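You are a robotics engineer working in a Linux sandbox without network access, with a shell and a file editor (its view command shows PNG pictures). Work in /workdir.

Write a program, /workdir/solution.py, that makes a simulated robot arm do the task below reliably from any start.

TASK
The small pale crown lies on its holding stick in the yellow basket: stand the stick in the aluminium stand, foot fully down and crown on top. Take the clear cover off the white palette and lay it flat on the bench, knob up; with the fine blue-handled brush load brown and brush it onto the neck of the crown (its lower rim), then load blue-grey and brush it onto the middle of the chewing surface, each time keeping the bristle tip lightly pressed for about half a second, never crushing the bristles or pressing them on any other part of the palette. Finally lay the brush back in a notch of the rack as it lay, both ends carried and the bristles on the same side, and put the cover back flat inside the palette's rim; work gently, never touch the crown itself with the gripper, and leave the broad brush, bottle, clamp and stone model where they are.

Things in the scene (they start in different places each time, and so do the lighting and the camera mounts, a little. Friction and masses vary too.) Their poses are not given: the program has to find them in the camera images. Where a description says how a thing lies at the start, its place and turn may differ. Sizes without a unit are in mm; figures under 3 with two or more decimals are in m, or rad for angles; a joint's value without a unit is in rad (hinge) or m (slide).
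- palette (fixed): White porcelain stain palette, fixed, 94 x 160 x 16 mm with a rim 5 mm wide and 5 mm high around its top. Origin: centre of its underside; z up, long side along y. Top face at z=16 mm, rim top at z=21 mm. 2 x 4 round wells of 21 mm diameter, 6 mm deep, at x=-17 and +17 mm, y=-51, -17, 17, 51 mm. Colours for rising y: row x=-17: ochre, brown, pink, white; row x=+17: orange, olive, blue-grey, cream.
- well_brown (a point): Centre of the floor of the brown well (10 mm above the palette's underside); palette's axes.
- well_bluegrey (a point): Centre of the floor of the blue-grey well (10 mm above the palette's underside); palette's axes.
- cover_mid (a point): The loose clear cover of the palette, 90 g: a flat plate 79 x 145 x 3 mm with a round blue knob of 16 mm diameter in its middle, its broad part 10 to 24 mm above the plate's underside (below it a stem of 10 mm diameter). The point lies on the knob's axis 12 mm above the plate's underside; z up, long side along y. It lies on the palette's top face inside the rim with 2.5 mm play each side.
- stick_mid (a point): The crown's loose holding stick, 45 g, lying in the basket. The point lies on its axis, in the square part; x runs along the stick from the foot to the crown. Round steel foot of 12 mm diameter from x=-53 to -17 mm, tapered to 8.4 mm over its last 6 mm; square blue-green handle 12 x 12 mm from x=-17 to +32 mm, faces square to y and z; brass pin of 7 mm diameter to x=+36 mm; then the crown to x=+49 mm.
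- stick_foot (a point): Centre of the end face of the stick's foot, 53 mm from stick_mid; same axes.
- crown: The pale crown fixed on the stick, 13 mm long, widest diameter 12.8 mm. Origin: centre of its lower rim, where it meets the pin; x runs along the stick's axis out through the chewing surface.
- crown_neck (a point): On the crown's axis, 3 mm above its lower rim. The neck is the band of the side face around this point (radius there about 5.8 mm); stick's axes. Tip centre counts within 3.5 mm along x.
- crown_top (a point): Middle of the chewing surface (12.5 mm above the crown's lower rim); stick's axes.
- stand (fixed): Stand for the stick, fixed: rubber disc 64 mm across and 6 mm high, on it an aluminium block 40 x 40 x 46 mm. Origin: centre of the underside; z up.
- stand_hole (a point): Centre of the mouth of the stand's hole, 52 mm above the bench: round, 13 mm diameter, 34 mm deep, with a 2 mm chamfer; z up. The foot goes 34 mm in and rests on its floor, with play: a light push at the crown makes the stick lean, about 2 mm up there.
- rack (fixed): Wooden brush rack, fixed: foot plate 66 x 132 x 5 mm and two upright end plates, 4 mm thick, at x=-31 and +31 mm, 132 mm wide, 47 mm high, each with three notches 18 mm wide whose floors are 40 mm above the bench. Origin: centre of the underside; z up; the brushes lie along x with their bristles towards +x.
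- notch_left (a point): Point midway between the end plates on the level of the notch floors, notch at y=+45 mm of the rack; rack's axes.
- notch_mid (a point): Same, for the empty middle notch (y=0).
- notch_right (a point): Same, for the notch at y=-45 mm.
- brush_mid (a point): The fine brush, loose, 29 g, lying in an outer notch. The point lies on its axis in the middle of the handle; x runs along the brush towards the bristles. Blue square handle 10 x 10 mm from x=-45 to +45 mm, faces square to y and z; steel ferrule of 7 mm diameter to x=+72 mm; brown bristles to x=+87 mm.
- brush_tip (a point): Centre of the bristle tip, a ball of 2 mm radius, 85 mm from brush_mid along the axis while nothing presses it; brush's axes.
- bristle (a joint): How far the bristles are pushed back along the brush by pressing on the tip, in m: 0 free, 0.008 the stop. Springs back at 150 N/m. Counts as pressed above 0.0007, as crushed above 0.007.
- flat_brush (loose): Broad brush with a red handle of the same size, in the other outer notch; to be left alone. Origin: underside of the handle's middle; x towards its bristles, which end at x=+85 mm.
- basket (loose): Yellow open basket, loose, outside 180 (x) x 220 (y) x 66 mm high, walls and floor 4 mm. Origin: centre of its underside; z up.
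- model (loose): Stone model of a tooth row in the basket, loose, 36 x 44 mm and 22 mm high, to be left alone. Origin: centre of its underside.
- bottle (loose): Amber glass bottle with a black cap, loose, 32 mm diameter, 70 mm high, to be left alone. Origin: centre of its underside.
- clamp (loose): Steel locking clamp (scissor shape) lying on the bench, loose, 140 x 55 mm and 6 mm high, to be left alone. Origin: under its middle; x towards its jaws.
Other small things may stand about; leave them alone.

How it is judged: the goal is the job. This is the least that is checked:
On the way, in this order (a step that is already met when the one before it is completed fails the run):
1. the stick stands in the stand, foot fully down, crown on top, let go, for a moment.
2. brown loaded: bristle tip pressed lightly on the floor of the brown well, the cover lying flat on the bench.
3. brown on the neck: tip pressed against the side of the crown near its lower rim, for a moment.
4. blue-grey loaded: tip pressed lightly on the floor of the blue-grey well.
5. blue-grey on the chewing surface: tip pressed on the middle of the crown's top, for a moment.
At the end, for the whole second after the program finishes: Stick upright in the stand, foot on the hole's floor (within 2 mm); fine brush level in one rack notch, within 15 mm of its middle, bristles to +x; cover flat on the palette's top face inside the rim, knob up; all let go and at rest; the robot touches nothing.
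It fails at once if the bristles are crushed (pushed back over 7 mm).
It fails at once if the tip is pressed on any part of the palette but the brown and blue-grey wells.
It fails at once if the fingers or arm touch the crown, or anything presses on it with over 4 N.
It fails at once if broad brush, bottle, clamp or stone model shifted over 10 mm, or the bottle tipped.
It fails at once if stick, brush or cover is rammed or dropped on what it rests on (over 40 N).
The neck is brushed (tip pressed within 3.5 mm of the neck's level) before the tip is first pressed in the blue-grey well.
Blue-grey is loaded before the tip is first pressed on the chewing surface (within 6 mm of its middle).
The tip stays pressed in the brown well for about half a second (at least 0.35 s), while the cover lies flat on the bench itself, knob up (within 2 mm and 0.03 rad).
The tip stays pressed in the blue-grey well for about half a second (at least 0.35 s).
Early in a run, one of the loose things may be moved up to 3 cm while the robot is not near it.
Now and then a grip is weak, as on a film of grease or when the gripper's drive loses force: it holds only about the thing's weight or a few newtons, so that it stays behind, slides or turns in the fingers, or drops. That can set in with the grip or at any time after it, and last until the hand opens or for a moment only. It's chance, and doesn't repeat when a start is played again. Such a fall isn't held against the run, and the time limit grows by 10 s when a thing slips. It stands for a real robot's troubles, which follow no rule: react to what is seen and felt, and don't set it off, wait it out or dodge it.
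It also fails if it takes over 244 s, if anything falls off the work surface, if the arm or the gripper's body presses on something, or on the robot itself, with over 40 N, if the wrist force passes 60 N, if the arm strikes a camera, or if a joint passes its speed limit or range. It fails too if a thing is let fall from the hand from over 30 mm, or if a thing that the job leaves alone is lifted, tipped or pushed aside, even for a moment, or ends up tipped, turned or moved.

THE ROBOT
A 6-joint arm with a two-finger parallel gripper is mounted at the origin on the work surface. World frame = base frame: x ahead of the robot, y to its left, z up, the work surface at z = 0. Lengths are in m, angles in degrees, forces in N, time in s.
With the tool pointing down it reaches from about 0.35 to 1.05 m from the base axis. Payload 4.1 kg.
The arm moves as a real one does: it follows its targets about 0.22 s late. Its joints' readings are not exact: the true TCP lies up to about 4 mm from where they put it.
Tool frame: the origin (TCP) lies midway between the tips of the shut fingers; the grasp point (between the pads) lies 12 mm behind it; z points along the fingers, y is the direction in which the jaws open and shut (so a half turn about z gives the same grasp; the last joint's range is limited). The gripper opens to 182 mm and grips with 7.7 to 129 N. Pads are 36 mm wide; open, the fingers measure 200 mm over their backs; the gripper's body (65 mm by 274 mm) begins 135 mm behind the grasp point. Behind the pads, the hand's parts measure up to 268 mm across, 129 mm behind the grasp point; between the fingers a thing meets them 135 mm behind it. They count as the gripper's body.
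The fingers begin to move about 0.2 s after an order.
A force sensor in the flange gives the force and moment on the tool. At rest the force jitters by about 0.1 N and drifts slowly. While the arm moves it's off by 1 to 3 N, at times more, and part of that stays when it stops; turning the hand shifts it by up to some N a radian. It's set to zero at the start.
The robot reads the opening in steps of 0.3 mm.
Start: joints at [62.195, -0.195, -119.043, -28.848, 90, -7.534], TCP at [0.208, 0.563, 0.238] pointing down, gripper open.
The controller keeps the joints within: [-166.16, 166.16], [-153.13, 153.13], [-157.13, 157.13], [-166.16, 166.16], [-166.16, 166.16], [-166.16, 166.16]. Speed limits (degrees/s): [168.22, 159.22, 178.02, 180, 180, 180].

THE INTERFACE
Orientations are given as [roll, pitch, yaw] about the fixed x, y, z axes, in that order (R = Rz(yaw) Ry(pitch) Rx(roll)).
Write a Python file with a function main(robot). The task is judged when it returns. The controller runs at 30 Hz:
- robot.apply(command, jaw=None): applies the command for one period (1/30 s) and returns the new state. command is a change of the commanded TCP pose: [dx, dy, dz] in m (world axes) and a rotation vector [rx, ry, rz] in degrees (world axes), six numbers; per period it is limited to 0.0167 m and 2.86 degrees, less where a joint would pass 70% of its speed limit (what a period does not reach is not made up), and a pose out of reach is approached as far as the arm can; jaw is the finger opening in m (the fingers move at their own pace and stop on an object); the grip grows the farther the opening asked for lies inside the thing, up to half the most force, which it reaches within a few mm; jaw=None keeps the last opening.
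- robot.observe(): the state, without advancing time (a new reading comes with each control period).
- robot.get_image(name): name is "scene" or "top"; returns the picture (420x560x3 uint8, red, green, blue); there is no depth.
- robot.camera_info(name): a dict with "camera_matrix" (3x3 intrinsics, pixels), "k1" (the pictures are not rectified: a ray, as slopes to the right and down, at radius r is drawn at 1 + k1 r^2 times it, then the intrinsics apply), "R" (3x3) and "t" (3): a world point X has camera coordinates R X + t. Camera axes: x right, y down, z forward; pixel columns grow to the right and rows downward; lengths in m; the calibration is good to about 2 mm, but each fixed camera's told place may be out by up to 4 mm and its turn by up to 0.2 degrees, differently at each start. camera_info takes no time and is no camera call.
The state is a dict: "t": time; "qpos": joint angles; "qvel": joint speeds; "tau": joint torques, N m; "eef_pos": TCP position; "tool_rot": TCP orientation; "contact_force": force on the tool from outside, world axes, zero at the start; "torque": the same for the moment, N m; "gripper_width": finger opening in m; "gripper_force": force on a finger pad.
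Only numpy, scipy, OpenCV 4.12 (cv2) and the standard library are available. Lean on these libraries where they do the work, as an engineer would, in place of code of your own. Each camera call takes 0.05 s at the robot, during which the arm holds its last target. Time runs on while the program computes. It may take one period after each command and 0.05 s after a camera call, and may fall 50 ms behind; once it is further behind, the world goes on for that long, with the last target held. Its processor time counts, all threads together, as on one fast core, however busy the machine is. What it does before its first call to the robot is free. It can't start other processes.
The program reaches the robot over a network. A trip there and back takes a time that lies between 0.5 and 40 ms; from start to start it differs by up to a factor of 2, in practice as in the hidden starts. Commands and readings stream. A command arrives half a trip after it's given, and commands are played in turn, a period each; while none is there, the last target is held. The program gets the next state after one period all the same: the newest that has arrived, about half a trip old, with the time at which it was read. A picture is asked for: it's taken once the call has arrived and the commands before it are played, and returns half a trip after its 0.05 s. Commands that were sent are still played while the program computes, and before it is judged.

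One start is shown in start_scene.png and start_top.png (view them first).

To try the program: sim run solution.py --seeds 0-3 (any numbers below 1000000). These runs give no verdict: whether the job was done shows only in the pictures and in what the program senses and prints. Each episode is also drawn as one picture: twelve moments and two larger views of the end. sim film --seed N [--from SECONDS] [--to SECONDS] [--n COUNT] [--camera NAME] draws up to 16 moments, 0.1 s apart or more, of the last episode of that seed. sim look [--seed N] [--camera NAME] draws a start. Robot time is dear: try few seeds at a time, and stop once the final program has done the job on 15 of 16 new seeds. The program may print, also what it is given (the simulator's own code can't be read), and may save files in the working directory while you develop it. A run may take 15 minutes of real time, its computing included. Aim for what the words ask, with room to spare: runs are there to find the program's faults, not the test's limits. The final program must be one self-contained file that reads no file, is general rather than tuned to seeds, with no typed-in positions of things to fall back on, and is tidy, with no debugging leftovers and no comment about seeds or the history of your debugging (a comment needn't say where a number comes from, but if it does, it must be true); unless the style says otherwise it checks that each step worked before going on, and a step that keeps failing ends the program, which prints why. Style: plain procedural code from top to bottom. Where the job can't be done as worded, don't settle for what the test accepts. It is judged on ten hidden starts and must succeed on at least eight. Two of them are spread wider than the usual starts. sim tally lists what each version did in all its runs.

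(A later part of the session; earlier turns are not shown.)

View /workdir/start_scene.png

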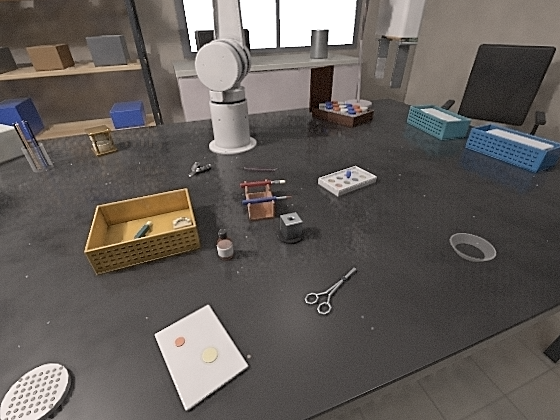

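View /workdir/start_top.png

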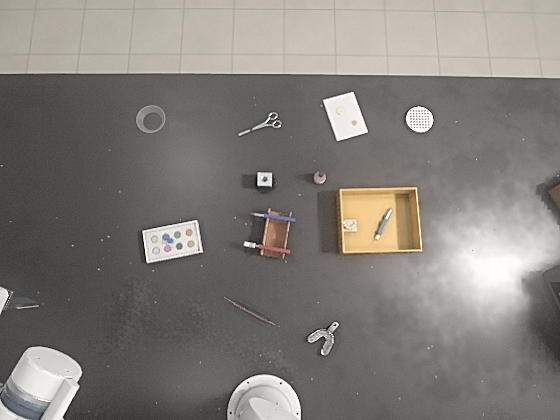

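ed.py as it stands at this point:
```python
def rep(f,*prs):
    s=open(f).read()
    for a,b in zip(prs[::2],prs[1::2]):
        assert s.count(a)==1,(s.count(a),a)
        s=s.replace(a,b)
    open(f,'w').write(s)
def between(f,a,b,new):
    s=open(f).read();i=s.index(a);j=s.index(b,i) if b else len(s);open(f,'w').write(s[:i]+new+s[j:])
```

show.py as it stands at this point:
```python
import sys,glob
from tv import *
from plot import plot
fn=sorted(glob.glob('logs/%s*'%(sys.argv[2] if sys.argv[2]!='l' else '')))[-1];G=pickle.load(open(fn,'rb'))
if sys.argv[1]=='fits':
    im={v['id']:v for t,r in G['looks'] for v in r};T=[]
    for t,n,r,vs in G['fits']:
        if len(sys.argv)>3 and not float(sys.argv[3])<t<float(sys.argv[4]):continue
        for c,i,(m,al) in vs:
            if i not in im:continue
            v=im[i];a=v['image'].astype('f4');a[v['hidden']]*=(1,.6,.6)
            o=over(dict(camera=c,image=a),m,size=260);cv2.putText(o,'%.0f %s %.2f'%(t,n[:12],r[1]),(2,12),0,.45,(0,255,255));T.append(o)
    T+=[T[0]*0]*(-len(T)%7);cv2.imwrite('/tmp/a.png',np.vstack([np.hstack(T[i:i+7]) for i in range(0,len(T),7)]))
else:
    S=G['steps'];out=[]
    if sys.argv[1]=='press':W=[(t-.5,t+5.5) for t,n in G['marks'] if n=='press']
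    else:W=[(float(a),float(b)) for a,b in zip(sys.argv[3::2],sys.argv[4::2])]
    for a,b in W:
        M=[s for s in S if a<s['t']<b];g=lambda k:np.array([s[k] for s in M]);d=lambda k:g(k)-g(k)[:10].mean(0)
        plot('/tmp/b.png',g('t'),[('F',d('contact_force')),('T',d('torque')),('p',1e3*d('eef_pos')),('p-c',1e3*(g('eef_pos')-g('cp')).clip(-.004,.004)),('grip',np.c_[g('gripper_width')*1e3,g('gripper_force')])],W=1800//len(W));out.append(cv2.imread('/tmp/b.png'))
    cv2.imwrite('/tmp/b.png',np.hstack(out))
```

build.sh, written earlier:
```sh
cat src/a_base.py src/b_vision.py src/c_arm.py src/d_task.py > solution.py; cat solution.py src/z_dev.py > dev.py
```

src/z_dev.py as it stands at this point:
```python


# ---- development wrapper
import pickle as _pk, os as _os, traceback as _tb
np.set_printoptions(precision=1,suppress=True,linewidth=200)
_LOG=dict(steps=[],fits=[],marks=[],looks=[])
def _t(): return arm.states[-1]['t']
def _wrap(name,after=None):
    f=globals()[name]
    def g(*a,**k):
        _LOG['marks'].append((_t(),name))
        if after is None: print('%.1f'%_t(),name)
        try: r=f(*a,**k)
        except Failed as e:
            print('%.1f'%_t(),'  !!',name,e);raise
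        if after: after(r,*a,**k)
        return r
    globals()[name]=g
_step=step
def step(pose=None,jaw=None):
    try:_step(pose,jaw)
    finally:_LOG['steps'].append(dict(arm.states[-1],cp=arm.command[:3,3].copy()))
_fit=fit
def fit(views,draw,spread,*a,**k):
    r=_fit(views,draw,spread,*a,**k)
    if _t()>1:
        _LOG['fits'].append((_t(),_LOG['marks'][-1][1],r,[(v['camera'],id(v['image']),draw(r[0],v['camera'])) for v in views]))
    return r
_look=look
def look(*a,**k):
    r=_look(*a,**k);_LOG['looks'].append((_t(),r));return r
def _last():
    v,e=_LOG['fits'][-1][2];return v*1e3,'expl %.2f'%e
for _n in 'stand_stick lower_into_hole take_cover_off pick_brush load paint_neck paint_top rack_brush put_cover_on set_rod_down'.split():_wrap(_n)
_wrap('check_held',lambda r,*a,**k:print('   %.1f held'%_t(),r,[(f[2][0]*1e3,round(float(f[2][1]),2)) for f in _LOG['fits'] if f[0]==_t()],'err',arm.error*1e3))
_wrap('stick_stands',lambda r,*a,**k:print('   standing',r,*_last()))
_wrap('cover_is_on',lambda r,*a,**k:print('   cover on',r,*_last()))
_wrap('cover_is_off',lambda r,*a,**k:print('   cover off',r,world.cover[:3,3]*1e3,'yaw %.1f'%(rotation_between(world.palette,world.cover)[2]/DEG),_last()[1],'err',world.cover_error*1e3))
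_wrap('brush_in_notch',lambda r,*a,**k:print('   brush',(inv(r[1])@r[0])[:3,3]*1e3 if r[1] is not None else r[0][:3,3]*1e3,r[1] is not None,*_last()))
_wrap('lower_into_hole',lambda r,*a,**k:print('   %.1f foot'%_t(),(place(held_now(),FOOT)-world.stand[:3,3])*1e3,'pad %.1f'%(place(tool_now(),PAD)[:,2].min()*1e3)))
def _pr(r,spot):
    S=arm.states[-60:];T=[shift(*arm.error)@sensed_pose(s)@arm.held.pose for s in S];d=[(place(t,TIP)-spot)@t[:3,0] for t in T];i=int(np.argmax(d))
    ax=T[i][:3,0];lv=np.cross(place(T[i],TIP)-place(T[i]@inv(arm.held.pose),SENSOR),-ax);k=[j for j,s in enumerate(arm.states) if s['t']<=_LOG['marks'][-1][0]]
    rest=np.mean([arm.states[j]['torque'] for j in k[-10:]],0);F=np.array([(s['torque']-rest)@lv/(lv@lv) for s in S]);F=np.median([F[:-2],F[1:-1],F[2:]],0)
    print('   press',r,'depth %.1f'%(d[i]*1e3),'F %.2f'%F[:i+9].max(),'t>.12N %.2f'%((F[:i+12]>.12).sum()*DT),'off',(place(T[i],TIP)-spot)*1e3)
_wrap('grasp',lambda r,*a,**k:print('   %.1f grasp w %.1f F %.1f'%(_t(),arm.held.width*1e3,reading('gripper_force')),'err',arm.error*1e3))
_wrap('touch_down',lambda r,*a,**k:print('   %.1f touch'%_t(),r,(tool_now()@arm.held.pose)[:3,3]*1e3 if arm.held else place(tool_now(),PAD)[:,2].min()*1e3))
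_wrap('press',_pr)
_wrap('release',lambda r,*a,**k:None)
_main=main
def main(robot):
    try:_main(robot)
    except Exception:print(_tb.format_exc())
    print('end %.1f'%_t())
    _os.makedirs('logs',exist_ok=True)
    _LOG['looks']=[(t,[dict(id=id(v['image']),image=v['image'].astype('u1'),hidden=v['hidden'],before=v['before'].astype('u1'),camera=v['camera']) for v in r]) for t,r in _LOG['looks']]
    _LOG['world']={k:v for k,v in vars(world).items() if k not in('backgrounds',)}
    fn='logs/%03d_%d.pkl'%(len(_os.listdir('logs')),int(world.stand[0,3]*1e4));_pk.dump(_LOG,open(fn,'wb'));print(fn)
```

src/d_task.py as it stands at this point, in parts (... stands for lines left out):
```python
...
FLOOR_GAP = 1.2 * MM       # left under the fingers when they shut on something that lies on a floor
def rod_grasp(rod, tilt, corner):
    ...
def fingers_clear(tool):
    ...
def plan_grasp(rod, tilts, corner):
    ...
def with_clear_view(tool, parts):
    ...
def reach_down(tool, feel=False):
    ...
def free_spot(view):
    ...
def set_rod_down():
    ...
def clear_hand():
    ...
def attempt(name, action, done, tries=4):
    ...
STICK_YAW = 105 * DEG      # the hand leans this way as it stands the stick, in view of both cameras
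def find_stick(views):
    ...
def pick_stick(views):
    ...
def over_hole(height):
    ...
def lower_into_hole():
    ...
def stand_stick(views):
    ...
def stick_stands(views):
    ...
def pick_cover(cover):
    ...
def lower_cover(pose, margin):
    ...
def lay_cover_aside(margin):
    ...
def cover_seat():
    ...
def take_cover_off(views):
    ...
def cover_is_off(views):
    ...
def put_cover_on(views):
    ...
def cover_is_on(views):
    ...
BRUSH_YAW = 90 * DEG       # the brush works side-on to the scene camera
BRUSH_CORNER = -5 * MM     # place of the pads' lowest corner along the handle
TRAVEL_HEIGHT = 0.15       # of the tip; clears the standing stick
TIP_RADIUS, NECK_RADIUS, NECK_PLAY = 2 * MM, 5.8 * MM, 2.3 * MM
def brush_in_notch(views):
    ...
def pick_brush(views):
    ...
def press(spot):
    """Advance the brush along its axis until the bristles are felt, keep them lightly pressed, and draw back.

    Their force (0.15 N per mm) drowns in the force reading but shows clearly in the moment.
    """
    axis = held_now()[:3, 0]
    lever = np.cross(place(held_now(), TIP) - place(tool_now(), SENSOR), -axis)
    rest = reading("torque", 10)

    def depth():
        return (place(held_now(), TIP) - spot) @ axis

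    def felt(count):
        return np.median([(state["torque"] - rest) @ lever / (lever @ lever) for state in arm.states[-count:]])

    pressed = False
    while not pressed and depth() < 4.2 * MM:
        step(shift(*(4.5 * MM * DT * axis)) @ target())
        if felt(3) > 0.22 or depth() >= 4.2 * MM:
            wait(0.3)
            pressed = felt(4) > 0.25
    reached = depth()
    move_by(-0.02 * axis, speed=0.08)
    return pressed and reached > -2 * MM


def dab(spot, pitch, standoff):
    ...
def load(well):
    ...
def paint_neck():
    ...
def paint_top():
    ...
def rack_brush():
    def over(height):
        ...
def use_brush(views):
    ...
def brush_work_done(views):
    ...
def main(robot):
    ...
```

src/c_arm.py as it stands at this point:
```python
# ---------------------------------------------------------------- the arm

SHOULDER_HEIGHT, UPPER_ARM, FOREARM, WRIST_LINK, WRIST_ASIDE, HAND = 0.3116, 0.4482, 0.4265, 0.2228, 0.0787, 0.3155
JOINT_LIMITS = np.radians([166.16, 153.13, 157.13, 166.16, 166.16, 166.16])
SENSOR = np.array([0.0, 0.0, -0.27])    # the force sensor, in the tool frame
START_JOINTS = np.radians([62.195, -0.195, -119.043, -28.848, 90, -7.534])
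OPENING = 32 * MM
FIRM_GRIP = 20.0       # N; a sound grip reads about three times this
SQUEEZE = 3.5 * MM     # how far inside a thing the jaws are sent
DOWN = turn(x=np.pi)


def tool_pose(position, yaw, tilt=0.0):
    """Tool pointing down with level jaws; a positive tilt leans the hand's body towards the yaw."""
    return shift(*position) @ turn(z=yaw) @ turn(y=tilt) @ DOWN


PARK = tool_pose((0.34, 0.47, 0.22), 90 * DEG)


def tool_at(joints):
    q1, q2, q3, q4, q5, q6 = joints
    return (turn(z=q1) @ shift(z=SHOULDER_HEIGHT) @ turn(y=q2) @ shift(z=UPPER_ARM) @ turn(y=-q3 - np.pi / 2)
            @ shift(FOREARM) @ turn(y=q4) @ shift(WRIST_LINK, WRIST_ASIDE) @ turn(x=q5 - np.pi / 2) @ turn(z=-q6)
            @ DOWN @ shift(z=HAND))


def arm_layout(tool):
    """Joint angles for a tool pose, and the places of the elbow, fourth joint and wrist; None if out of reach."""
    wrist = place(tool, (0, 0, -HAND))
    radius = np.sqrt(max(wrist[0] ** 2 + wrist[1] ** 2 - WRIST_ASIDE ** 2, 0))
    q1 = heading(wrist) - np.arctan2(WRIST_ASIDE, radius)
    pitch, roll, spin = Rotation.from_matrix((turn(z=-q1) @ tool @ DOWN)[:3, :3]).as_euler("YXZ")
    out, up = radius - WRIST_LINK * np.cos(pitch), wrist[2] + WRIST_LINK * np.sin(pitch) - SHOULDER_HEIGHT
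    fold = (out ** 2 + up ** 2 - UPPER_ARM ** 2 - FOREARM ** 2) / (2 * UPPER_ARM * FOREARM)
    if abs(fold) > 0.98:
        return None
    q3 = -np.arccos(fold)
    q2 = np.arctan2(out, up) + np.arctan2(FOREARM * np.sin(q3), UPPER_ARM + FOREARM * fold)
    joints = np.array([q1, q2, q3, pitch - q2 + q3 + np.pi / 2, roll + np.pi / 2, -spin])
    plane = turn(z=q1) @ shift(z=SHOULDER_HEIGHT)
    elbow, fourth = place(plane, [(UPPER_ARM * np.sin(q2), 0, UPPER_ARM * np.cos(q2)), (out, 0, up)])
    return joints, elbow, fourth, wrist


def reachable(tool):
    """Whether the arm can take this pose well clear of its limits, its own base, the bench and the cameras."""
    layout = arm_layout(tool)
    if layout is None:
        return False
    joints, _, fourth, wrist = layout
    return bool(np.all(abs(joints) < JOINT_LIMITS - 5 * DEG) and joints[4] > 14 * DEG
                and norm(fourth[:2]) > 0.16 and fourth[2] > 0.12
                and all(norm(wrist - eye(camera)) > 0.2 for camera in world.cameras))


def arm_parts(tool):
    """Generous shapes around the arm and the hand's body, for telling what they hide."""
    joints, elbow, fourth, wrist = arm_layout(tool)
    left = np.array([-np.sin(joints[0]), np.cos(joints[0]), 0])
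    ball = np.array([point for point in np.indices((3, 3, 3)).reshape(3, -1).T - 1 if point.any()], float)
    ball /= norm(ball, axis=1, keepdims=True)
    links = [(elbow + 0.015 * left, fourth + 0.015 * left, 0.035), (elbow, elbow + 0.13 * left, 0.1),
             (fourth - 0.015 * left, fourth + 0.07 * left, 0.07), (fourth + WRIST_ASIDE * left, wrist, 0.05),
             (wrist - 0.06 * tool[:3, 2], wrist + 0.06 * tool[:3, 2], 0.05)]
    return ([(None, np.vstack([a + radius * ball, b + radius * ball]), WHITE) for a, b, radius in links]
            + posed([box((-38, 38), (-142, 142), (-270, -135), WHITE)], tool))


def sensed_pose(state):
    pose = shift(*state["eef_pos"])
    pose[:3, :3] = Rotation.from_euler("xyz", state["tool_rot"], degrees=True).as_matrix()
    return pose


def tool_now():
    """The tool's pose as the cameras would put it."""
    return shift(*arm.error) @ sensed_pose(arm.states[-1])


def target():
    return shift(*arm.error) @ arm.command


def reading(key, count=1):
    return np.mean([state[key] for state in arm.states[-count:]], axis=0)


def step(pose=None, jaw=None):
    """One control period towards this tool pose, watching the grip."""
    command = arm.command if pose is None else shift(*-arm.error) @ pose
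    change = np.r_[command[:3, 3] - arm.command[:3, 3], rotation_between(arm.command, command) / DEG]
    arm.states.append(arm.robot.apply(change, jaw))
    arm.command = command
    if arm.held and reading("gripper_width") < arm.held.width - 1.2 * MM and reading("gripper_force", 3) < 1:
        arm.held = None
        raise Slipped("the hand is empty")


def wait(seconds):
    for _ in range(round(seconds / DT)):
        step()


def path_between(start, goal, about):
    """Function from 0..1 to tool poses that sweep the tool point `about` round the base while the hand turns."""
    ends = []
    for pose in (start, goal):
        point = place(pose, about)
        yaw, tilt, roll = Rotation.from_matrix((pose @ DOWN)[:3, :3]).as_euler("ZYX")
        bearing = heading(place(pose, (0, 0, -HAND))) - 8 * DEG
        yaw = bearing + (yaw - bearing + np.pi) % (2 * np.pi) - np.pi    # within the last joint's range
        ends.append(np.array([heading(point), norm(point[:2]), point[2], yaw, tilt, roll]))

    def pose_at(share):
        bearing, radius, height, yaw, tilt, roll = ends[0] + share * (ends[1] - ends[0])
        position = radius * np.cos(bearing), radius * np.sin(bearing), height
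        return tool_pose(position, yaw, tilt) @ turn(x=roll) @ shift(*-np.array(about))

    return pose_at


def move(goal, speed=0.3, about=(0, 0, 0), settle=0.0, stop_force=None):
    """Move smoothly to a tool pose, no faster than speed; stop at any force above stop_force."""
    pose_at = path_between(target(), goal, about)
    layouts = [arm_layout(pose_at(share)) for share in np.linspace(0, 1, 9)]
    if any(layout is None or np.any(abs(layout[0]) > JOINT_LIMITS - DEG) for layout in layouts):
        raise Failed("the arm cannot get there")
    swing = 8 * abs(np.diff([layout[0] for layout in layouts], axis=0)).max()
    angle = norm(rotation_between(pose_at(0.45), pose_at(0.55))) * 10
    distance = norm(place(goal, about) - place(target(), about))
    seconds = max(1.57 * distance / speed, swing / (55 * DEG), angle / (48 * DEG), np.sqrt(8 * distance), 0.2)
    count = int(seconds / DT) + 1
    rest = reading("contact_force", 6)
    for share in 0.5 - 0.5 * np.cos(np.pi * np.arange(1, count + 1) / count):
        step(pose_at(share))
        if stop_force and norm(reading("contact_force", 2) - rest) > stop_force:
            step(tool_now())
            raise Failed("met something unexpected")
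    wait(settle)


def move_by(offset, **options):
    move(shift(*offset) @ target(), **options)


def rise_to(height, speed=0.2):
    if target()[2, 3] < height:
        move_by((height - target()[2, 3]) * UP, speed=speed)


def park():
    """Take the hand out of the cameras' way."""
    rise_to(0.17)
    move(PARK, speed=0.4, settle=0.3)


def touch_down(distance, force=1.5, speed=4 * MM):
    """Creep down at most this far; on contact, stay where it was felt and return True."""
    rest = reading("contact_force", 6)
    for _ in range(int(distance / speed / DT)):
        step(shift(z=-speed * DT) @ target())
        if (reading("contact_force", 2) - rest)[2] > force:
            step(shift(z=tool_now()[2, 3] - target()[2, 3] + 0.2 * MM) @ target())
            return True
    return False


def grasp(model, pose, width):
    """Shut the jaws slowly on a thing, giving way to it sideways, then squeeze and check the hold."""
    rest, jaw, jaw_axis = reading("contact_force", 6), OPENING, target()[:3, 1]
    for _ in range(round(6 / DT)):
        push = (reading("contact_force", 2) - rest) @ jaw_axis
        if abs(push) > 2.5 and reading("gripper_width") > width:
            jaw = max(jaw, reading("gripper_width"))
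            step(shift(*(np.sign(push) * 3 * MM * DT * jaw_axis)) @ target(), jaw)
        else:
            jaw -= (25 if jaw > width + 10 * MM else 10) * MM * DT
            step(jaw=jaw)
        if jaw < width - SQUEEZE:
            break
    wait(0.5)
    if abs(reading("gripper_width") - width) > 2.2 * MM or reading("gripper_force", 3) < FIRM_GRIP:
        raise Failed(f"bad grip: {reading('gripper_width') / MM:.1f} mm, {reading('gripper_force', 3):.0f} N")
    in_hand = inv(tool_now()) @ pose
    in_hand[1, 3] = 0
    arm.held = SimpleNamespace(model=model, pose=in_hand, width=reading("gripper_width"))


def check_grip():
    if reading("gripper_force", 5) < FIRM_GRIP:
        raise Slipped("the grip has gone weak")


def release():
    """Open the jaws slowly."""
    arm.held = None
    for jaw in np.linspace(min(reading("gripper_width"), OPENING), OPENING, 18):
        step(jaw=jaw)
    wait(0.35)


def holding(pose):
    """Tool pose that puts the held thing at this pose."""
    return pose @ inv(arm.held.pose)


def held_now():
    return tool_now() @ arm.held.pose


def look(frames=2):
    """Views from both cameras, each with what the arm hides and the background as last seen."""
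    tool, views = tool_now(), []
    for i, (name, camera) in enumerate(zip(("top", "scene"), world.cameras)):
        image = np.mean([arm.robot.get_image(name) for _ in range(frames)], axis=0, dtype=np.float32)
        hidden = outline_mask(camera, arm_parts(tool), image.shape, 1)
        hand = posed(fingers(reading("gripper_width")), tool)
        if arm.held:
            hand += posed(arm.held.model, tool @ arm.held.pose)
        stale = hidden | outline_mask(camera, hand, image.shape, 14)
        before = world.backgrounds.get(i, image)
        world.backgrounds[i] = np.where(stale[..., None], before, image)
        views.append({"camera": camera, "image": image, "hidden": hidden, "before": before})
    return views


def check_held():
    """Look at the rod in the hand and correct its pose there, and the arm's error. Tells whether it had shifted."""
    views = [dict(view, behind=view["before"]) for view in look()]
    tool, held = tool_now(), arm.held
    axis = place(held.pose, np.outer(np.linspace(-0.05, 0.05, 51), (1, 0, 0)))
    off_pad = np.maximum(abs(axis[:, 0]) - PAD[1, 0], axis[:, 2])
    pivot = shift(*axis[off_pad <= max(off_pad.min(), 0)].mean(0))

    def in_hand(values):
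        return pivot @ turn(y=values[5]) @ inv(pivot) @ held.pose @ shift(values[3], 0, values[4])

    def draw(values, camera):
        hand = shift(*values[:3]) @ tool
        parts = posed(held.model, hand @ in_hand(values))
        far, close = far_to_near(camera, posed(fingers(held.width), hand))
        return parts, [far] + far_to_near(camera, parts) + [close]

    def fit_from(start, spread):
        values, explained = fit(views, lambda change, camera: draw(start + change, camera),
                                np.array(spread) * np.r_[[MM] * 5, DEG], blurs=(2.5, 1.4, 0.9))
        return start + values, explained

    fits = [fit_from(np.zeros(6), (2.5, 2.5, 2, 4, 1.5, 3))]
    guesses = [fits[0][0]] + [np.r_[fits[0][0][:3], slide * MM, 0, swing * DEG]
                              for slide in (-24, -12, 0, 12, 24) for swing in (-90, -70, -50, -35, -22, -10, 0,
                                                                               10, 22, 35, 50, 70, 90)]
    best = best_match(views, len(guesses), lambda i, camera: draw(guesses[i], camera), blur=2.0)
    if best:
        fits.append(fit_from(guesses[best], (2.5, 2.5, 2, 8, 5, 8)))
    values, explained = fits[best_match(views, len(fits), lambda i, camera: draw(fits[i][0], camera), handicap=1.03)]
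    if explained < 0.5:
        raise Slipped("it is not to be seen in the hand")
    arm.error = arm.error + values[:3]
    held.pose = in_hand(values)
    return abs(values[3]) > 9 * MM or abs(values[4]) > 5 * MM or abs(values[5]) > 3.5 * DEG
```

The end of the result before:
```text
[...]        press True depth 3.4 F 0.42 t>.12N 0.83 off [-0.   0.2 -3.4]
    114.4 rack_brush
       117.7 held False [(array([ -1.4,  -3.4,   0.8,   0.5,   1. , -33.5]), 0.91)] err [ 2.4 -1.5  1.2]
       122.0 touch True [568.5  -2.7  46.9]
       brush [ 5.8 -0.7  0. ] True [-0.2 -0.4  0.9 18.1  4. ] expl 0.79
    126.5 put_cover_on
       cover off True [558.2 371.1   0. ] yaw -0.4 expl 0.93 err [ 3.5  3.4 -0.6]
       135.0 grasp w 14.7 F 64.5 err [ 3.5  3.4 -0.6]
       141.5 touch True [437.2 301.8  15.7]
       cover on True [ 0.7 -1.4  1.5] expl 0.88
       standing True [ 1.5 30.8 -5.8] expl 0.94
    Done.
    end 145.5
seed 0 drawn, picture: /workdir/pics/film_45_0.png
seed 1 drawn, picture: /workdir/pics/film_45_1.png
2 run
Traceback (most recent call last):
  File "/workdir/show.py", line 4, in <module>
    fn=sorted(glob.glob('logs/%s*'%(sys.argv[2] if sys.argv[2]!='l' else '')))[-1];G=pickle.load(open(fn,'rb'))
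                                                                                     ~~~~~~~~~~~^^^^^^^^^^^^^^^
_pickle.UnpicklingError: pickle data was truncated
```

```bash
cd /workdir; rm logs/002* logs/003*; python3 - <<'E'
from ed import *
rep('src/z_dev.py',"image=v['image'].astype('u1'),hidden=v['hidden'],before=v['before'].astype('u1')","image=_e(v['image']),hidden=np.packbits(v['hidden']),before=_e(v['before'])",
"if k not in('backgrounds',)}","if k not in('backgrounds','views','strokes','first')};_LOG['first']=[_e(a) for a in world.first]",
"_main=main\n","_main=main\ndef _e(a):return cv2.imencode('.jpg',a.astype('u1'),[cv2.IMWRITE_JPEG_QUALITY,96,cv2.IMWRITE_JPEG_SAMPLING_FACTOR,cv2.IMWRITE_JPEG_SAMPLING_FACTOR_444])[1]\n",
"draw(r[0],v['camera'])) for","[[(f,p.astype('f4'),c) for f,p,c in q] for q in draw(r[0],v['camera'])]) for",
"print('end %.1f'%_t())","print('end %.1f'%_t());_S=_LOG['steps'];_LOG['steps']={k:np.array([s[k] for s in _S],'f4') for k in _S[0]}",
"int(world.stand[0,3]*1e4)","int(world.stand[0,3]*1e4)+0")
rep('tv.py',"def over(","""def loadlog(tag):
    import glob,os
    fn=sorted(glob.glob('logs/%s*'%(tag if tag!='l' else '')),key=os.path.getmtime)[-1];G=pickle.load(open(fn,'rb'))
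    for t,r in G['looks']:
        for v in r:
            for k in('image','before'):v[k]=cv2.imdecode(v[k],1).astype('f4')
            v['hidden']=np.unpackbits(v['hidden']).reshape(420,560)>0
    S=G['steps'];G['steps']=[{k:S[k][i] for k in S} for i in range(len(S['t']))];return G
def over(""")
between('show.py','fn=sorted','if sys','G=loadlog(sys.argv[2])\n')
between('big.py','fn=sorted','im={','G=loadlog(sys.argv[1])\n')
rep('src/d_task.py','''    while not pressed and depth() < 4.2 * MM:
        step(shift(*(4.5 * MM * DT * axis)) @ target())
        if felt(3) > 0.22 or depth() >= 4.2 * MM:
            wait(0.3)
            pressed = felt(4) > 0.25
    reached = depth()
''','''    while not pressed and depth() < 5 * MM:
        step(shift(*(6 * MM * DT * axis)) @ target())
        if felt(3) > 0.2 or depth() >= 5 * MM:
            wait(0.3)
            pressed = felt(4) > 0.25
    reached = depth()
''','reached > -2 * MM','reached > -5 * MM')
rep('src/c_arm.py','abs(values[5]) > 3.5 * DEG','abs(values[5]) > 4.5 * DEG')
E
sh build.sh; sim run dev.py --seeds 2-3; python3 show.py fits l;  python3 show.py w l 13 27 27 38
```

View /tmp/a.png

View /tmp/b.png

```text
seed 2: ran (140.22 s, 9.07 s of it while the program computed)
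  peaks (forces smoothed over 0.04 s; joint_speed as a share of its limit): {'wrist_N': 12.16, 'joint_speed': 0.4}
  printed:
    0.0 stand_stick
       14.2 touch True 5.509844756648413
       17.5 grasp w 11.2 F 65.2 err [ 0.   0.  -1.5]
       23.5 held False [(array([  6.3,   0.3,   1.9,   3.1,   0.8, -20.6]), 0.95)] err [6.3 0.3 0.4]
    26.1 lower_into_hole
       32.5 foot [ 0.3 -0.4 18.4] pad 59.5
       standing True [ 1.  -3.7 -4.2] expl 0.93
    37.9 take_cover_off
       cover on True [ 0.3 -0.5  0.4] expl 0.82
       45.7 grasp w 14.7 F 64.5 err [6.3 0.3 0.4]
       52.4 touch True [585.2 167.5   0.2]
       cover off True [585.8 167.7   0. ] yaw -0.5 expl 0.89 err [6.7 0.5 0.3]
    57.0 pick_brush
       brush [-1.6  1.4  0. ] True [-0.4 -0.2  0.  -6.4  2.6] expl 0.81
       66.3 grasp w 9.6 F 64.5 err [6.7 0.5 0.3]
       68.2 held False [(array([ -0.6,  -3.3,   0.6,   3. ,   1.1, -12. ]), 0.84)] err [ 6.1 -2.9  0.8]
    68.2 load
       72.6 held False [(array([ 0.5,  3.7, -1. ,  1.2, -0.1, 25.1]), 0.88)] err [ 6.6  0.9 -0.2]
       press True depth 4.6 F 0.35 t>.12N 0.63 off [-0.2 -0.1 -4.6]
    78.0 paint_neck
       82.2 held False [(array([ -0.4,  -2.6,   0.4,  -2. ,   0.1, -19.4]), 0.89)] err [ 6.1 -1.7  0.3]
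       press True depth 4.2 F 0.41 t>.12N 1.07 off [-0.1  4.1 -0.5]
       standing True [  1.2  32.7 -19.6] expl 0.89
    87.8 load
       92.3 held False [(array([ 0.1,  1.7, -0.7,  1.4,  1.2, 21.9]), 0.86), (array([ 0.2, -0.4, -0.2,  1.4,  2.4, 36.2]), 0.85)] err [ 6.2 -0.  -0.4]
       press True depth 3.6 F 0.44 t>.12N 0.70 off [ 0.2  0.1 -3.6]
    97.7 paint_top
       101.0 held False [(array([ 0.3, -0.9,  0.4, -0.2, -0.5,  4.3]), 0.8), (array([  0.6,  -0.3,   0.1,   2.5,   3.4, -73.1]), 0.76)] err [ 6.5 -0.9 -0.1]
       press True depth 4.4 F 0.69 t>.12N 0.83 off [-0.   0.4 -4.4]
    106.4 rack_brush
       109.6 held False [(array([ -0.6,  -1.7,   0.4,  -0.3,  -1.7, -23.5]), 0.88)] err [ 5.9 -2.6  0.4]
       114.2 touch True [527.2  -8.   45.1]
       brush [2.3 0.  0. ] True [-0.3 -0.1  0.2 -2.3  0.6] expl 0.81
    118.7 put_cover_on
       cover off True [585.8 167.7   0. ] yaw -0.4 expl 0.80 err [6.7 0.4 0.3]
       127.6 grasp w 14.7 F 64.5 err [6.7 0.4 0.3]
       134.0 touch True [475.9 213.8  15.8]
       cover on True [ 0.8 -0.6  0.3] expl 0.81
       standing True [  1.   33.3 -14.2] expl 0.93
    Done.
    end 138.3
    logs/003_7095.pkl
seed 3: ran (142.23 s, 9.6 s of it while the program computed)
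  peaks (forces smoothed over 0.04 s; joint_speed as a share of its limit): {'wrist_N': 19.07, 'joint_speed': 0.4}
  printed:
    0.0 stand_stick
       14.9 touch True 5.391225204903822
       18.2 grasp w 11.2 F 64.4 err [ 0.   0.  -1.4]
       25.0 held False [(array([ 3.1,  0.3,  2.1,  1.6,  0.6, -0.6]), 0.94)] err [3.1 0.3 0.7]
    27.5 lower_into_hole
       33.6 foot [ 1.4  1.6 19.7] pad 59.3
       standing True [ 2.2  6.8 -5.9] expl 0.93
    40.3 take_cover_off
       cover on True [-1.6 -0.2 -0.3] expl 0.85
       48.3 grasp w 14.7 F 64.5 err [3.1 0.3 0.7]
       55.1 touch True [387.7 250.1   0.1]
       cover off True [388.3 251.1   0. ] yaw -0.6 expl 0.94 err [3.5 1.3 0.7]
    59.2 pick_brush
       brush [3.3 0.7 0. ] True [ -0.1   0.3  -0.  -11.1   3.1] expl 0.76
       68.5 grasp w 9.6 F 64.5 err [3.5 1.3 0.7]
       70.4 held False [(array([ 1. , -5.7,  0.1,  5.2,  0.8, 15.8]), 0.82)] err [ 4.6 -4.5  0.8]
    70.4 load
       74.9 held False [(array([ -1.1,   4.2,  -0.7,   0.8,   1. , -15.7]), 0.84)] err [ 3.5 -0.3  0.1]
       press True depth 5.5 F 0.32 t>.12N 0.80 off [ 0.4 -0.5 -5.6]
    80.6 paint_neck
       84.9 held False [(array([ -0.6,  -2.9,   1.2,   0.7,   0.4, -24.1]), 0.89)] err [ 2.8 -3.1  1.3]
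       press True depth 4.4 F 0.35 t>.12N 0.83 off [-0.4  4.4 -0.3]
       standing True [  2.1  36.  -14.4] expl 0.93
    90.6 load
       95.3 held False [(array([-0.2,  3.3, -1.7, -1.6, -0. , 25.5]), 0.88)] err [ 2.6  0.2 -0.4]
       press True depth 3.3 F 0.38 t>.12N 0.63 off [ 0.2  0.1 -3.3]
    100.6 paint_top
       104.2 held False [(array([ 0.9, -1.1,  2.3,  1.3, -0.4, -6.2]), 0.84)] err [ 3.5 -1.   1.9]
       press True depth 3.8 F 0.42 t>.12N 0.77 off [-0.1  0.5 -3.8]
    109.3 rack_brush
       112.5 held False [(array([  0.5,  -3.2,  -0.4,  -1.3,   0.2, -14.8]), 0.81)] err [ 4.  -4.2  1.5]
       116.5 touch True [449.3  26.5  48.1]
       brush [5.5 0.1 0. ] True [ -0.1   0.2  -0.2 -15.8   2.7] expl 0.75
    120.9 put_cover_on
       cover off True [388.3 251.1   0. ] yaw -0.6 expl 0.94 err [3.5 1.3 0.7]
       129.5 grasp w 14.7 F 64.5 err [3.5 1.3 0.7]
       135.9 touch True [519.3 218.8  15.9]
       cover on True [-0.3 -0.8  0.2] expl 0.85
       standing True [  2.2  35.5 -14.7] expl 0.93
    Done.
    end 140.2
    logs/002_7143.pkl
seed 2 drawn, picture: /workdir/pics/film_47_2.png
seed 3 drawn, picture: /workdir/pics/film_47_3.png
2 run
  File "/workdir/show.py", line 5
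    if sys.argv[2]!='l' else '')))[-1];G=pickle.load(open(fn,'rb'))
                               ^
SyntaxError: unmatched ')'
  File "/workdir/show.py", line 5
    if sys.argv[2]!='l' else '')))[-1];G=pickle.load(open(fn,'rb'))
                               ^
SyntaxError: unmatched ')'
```

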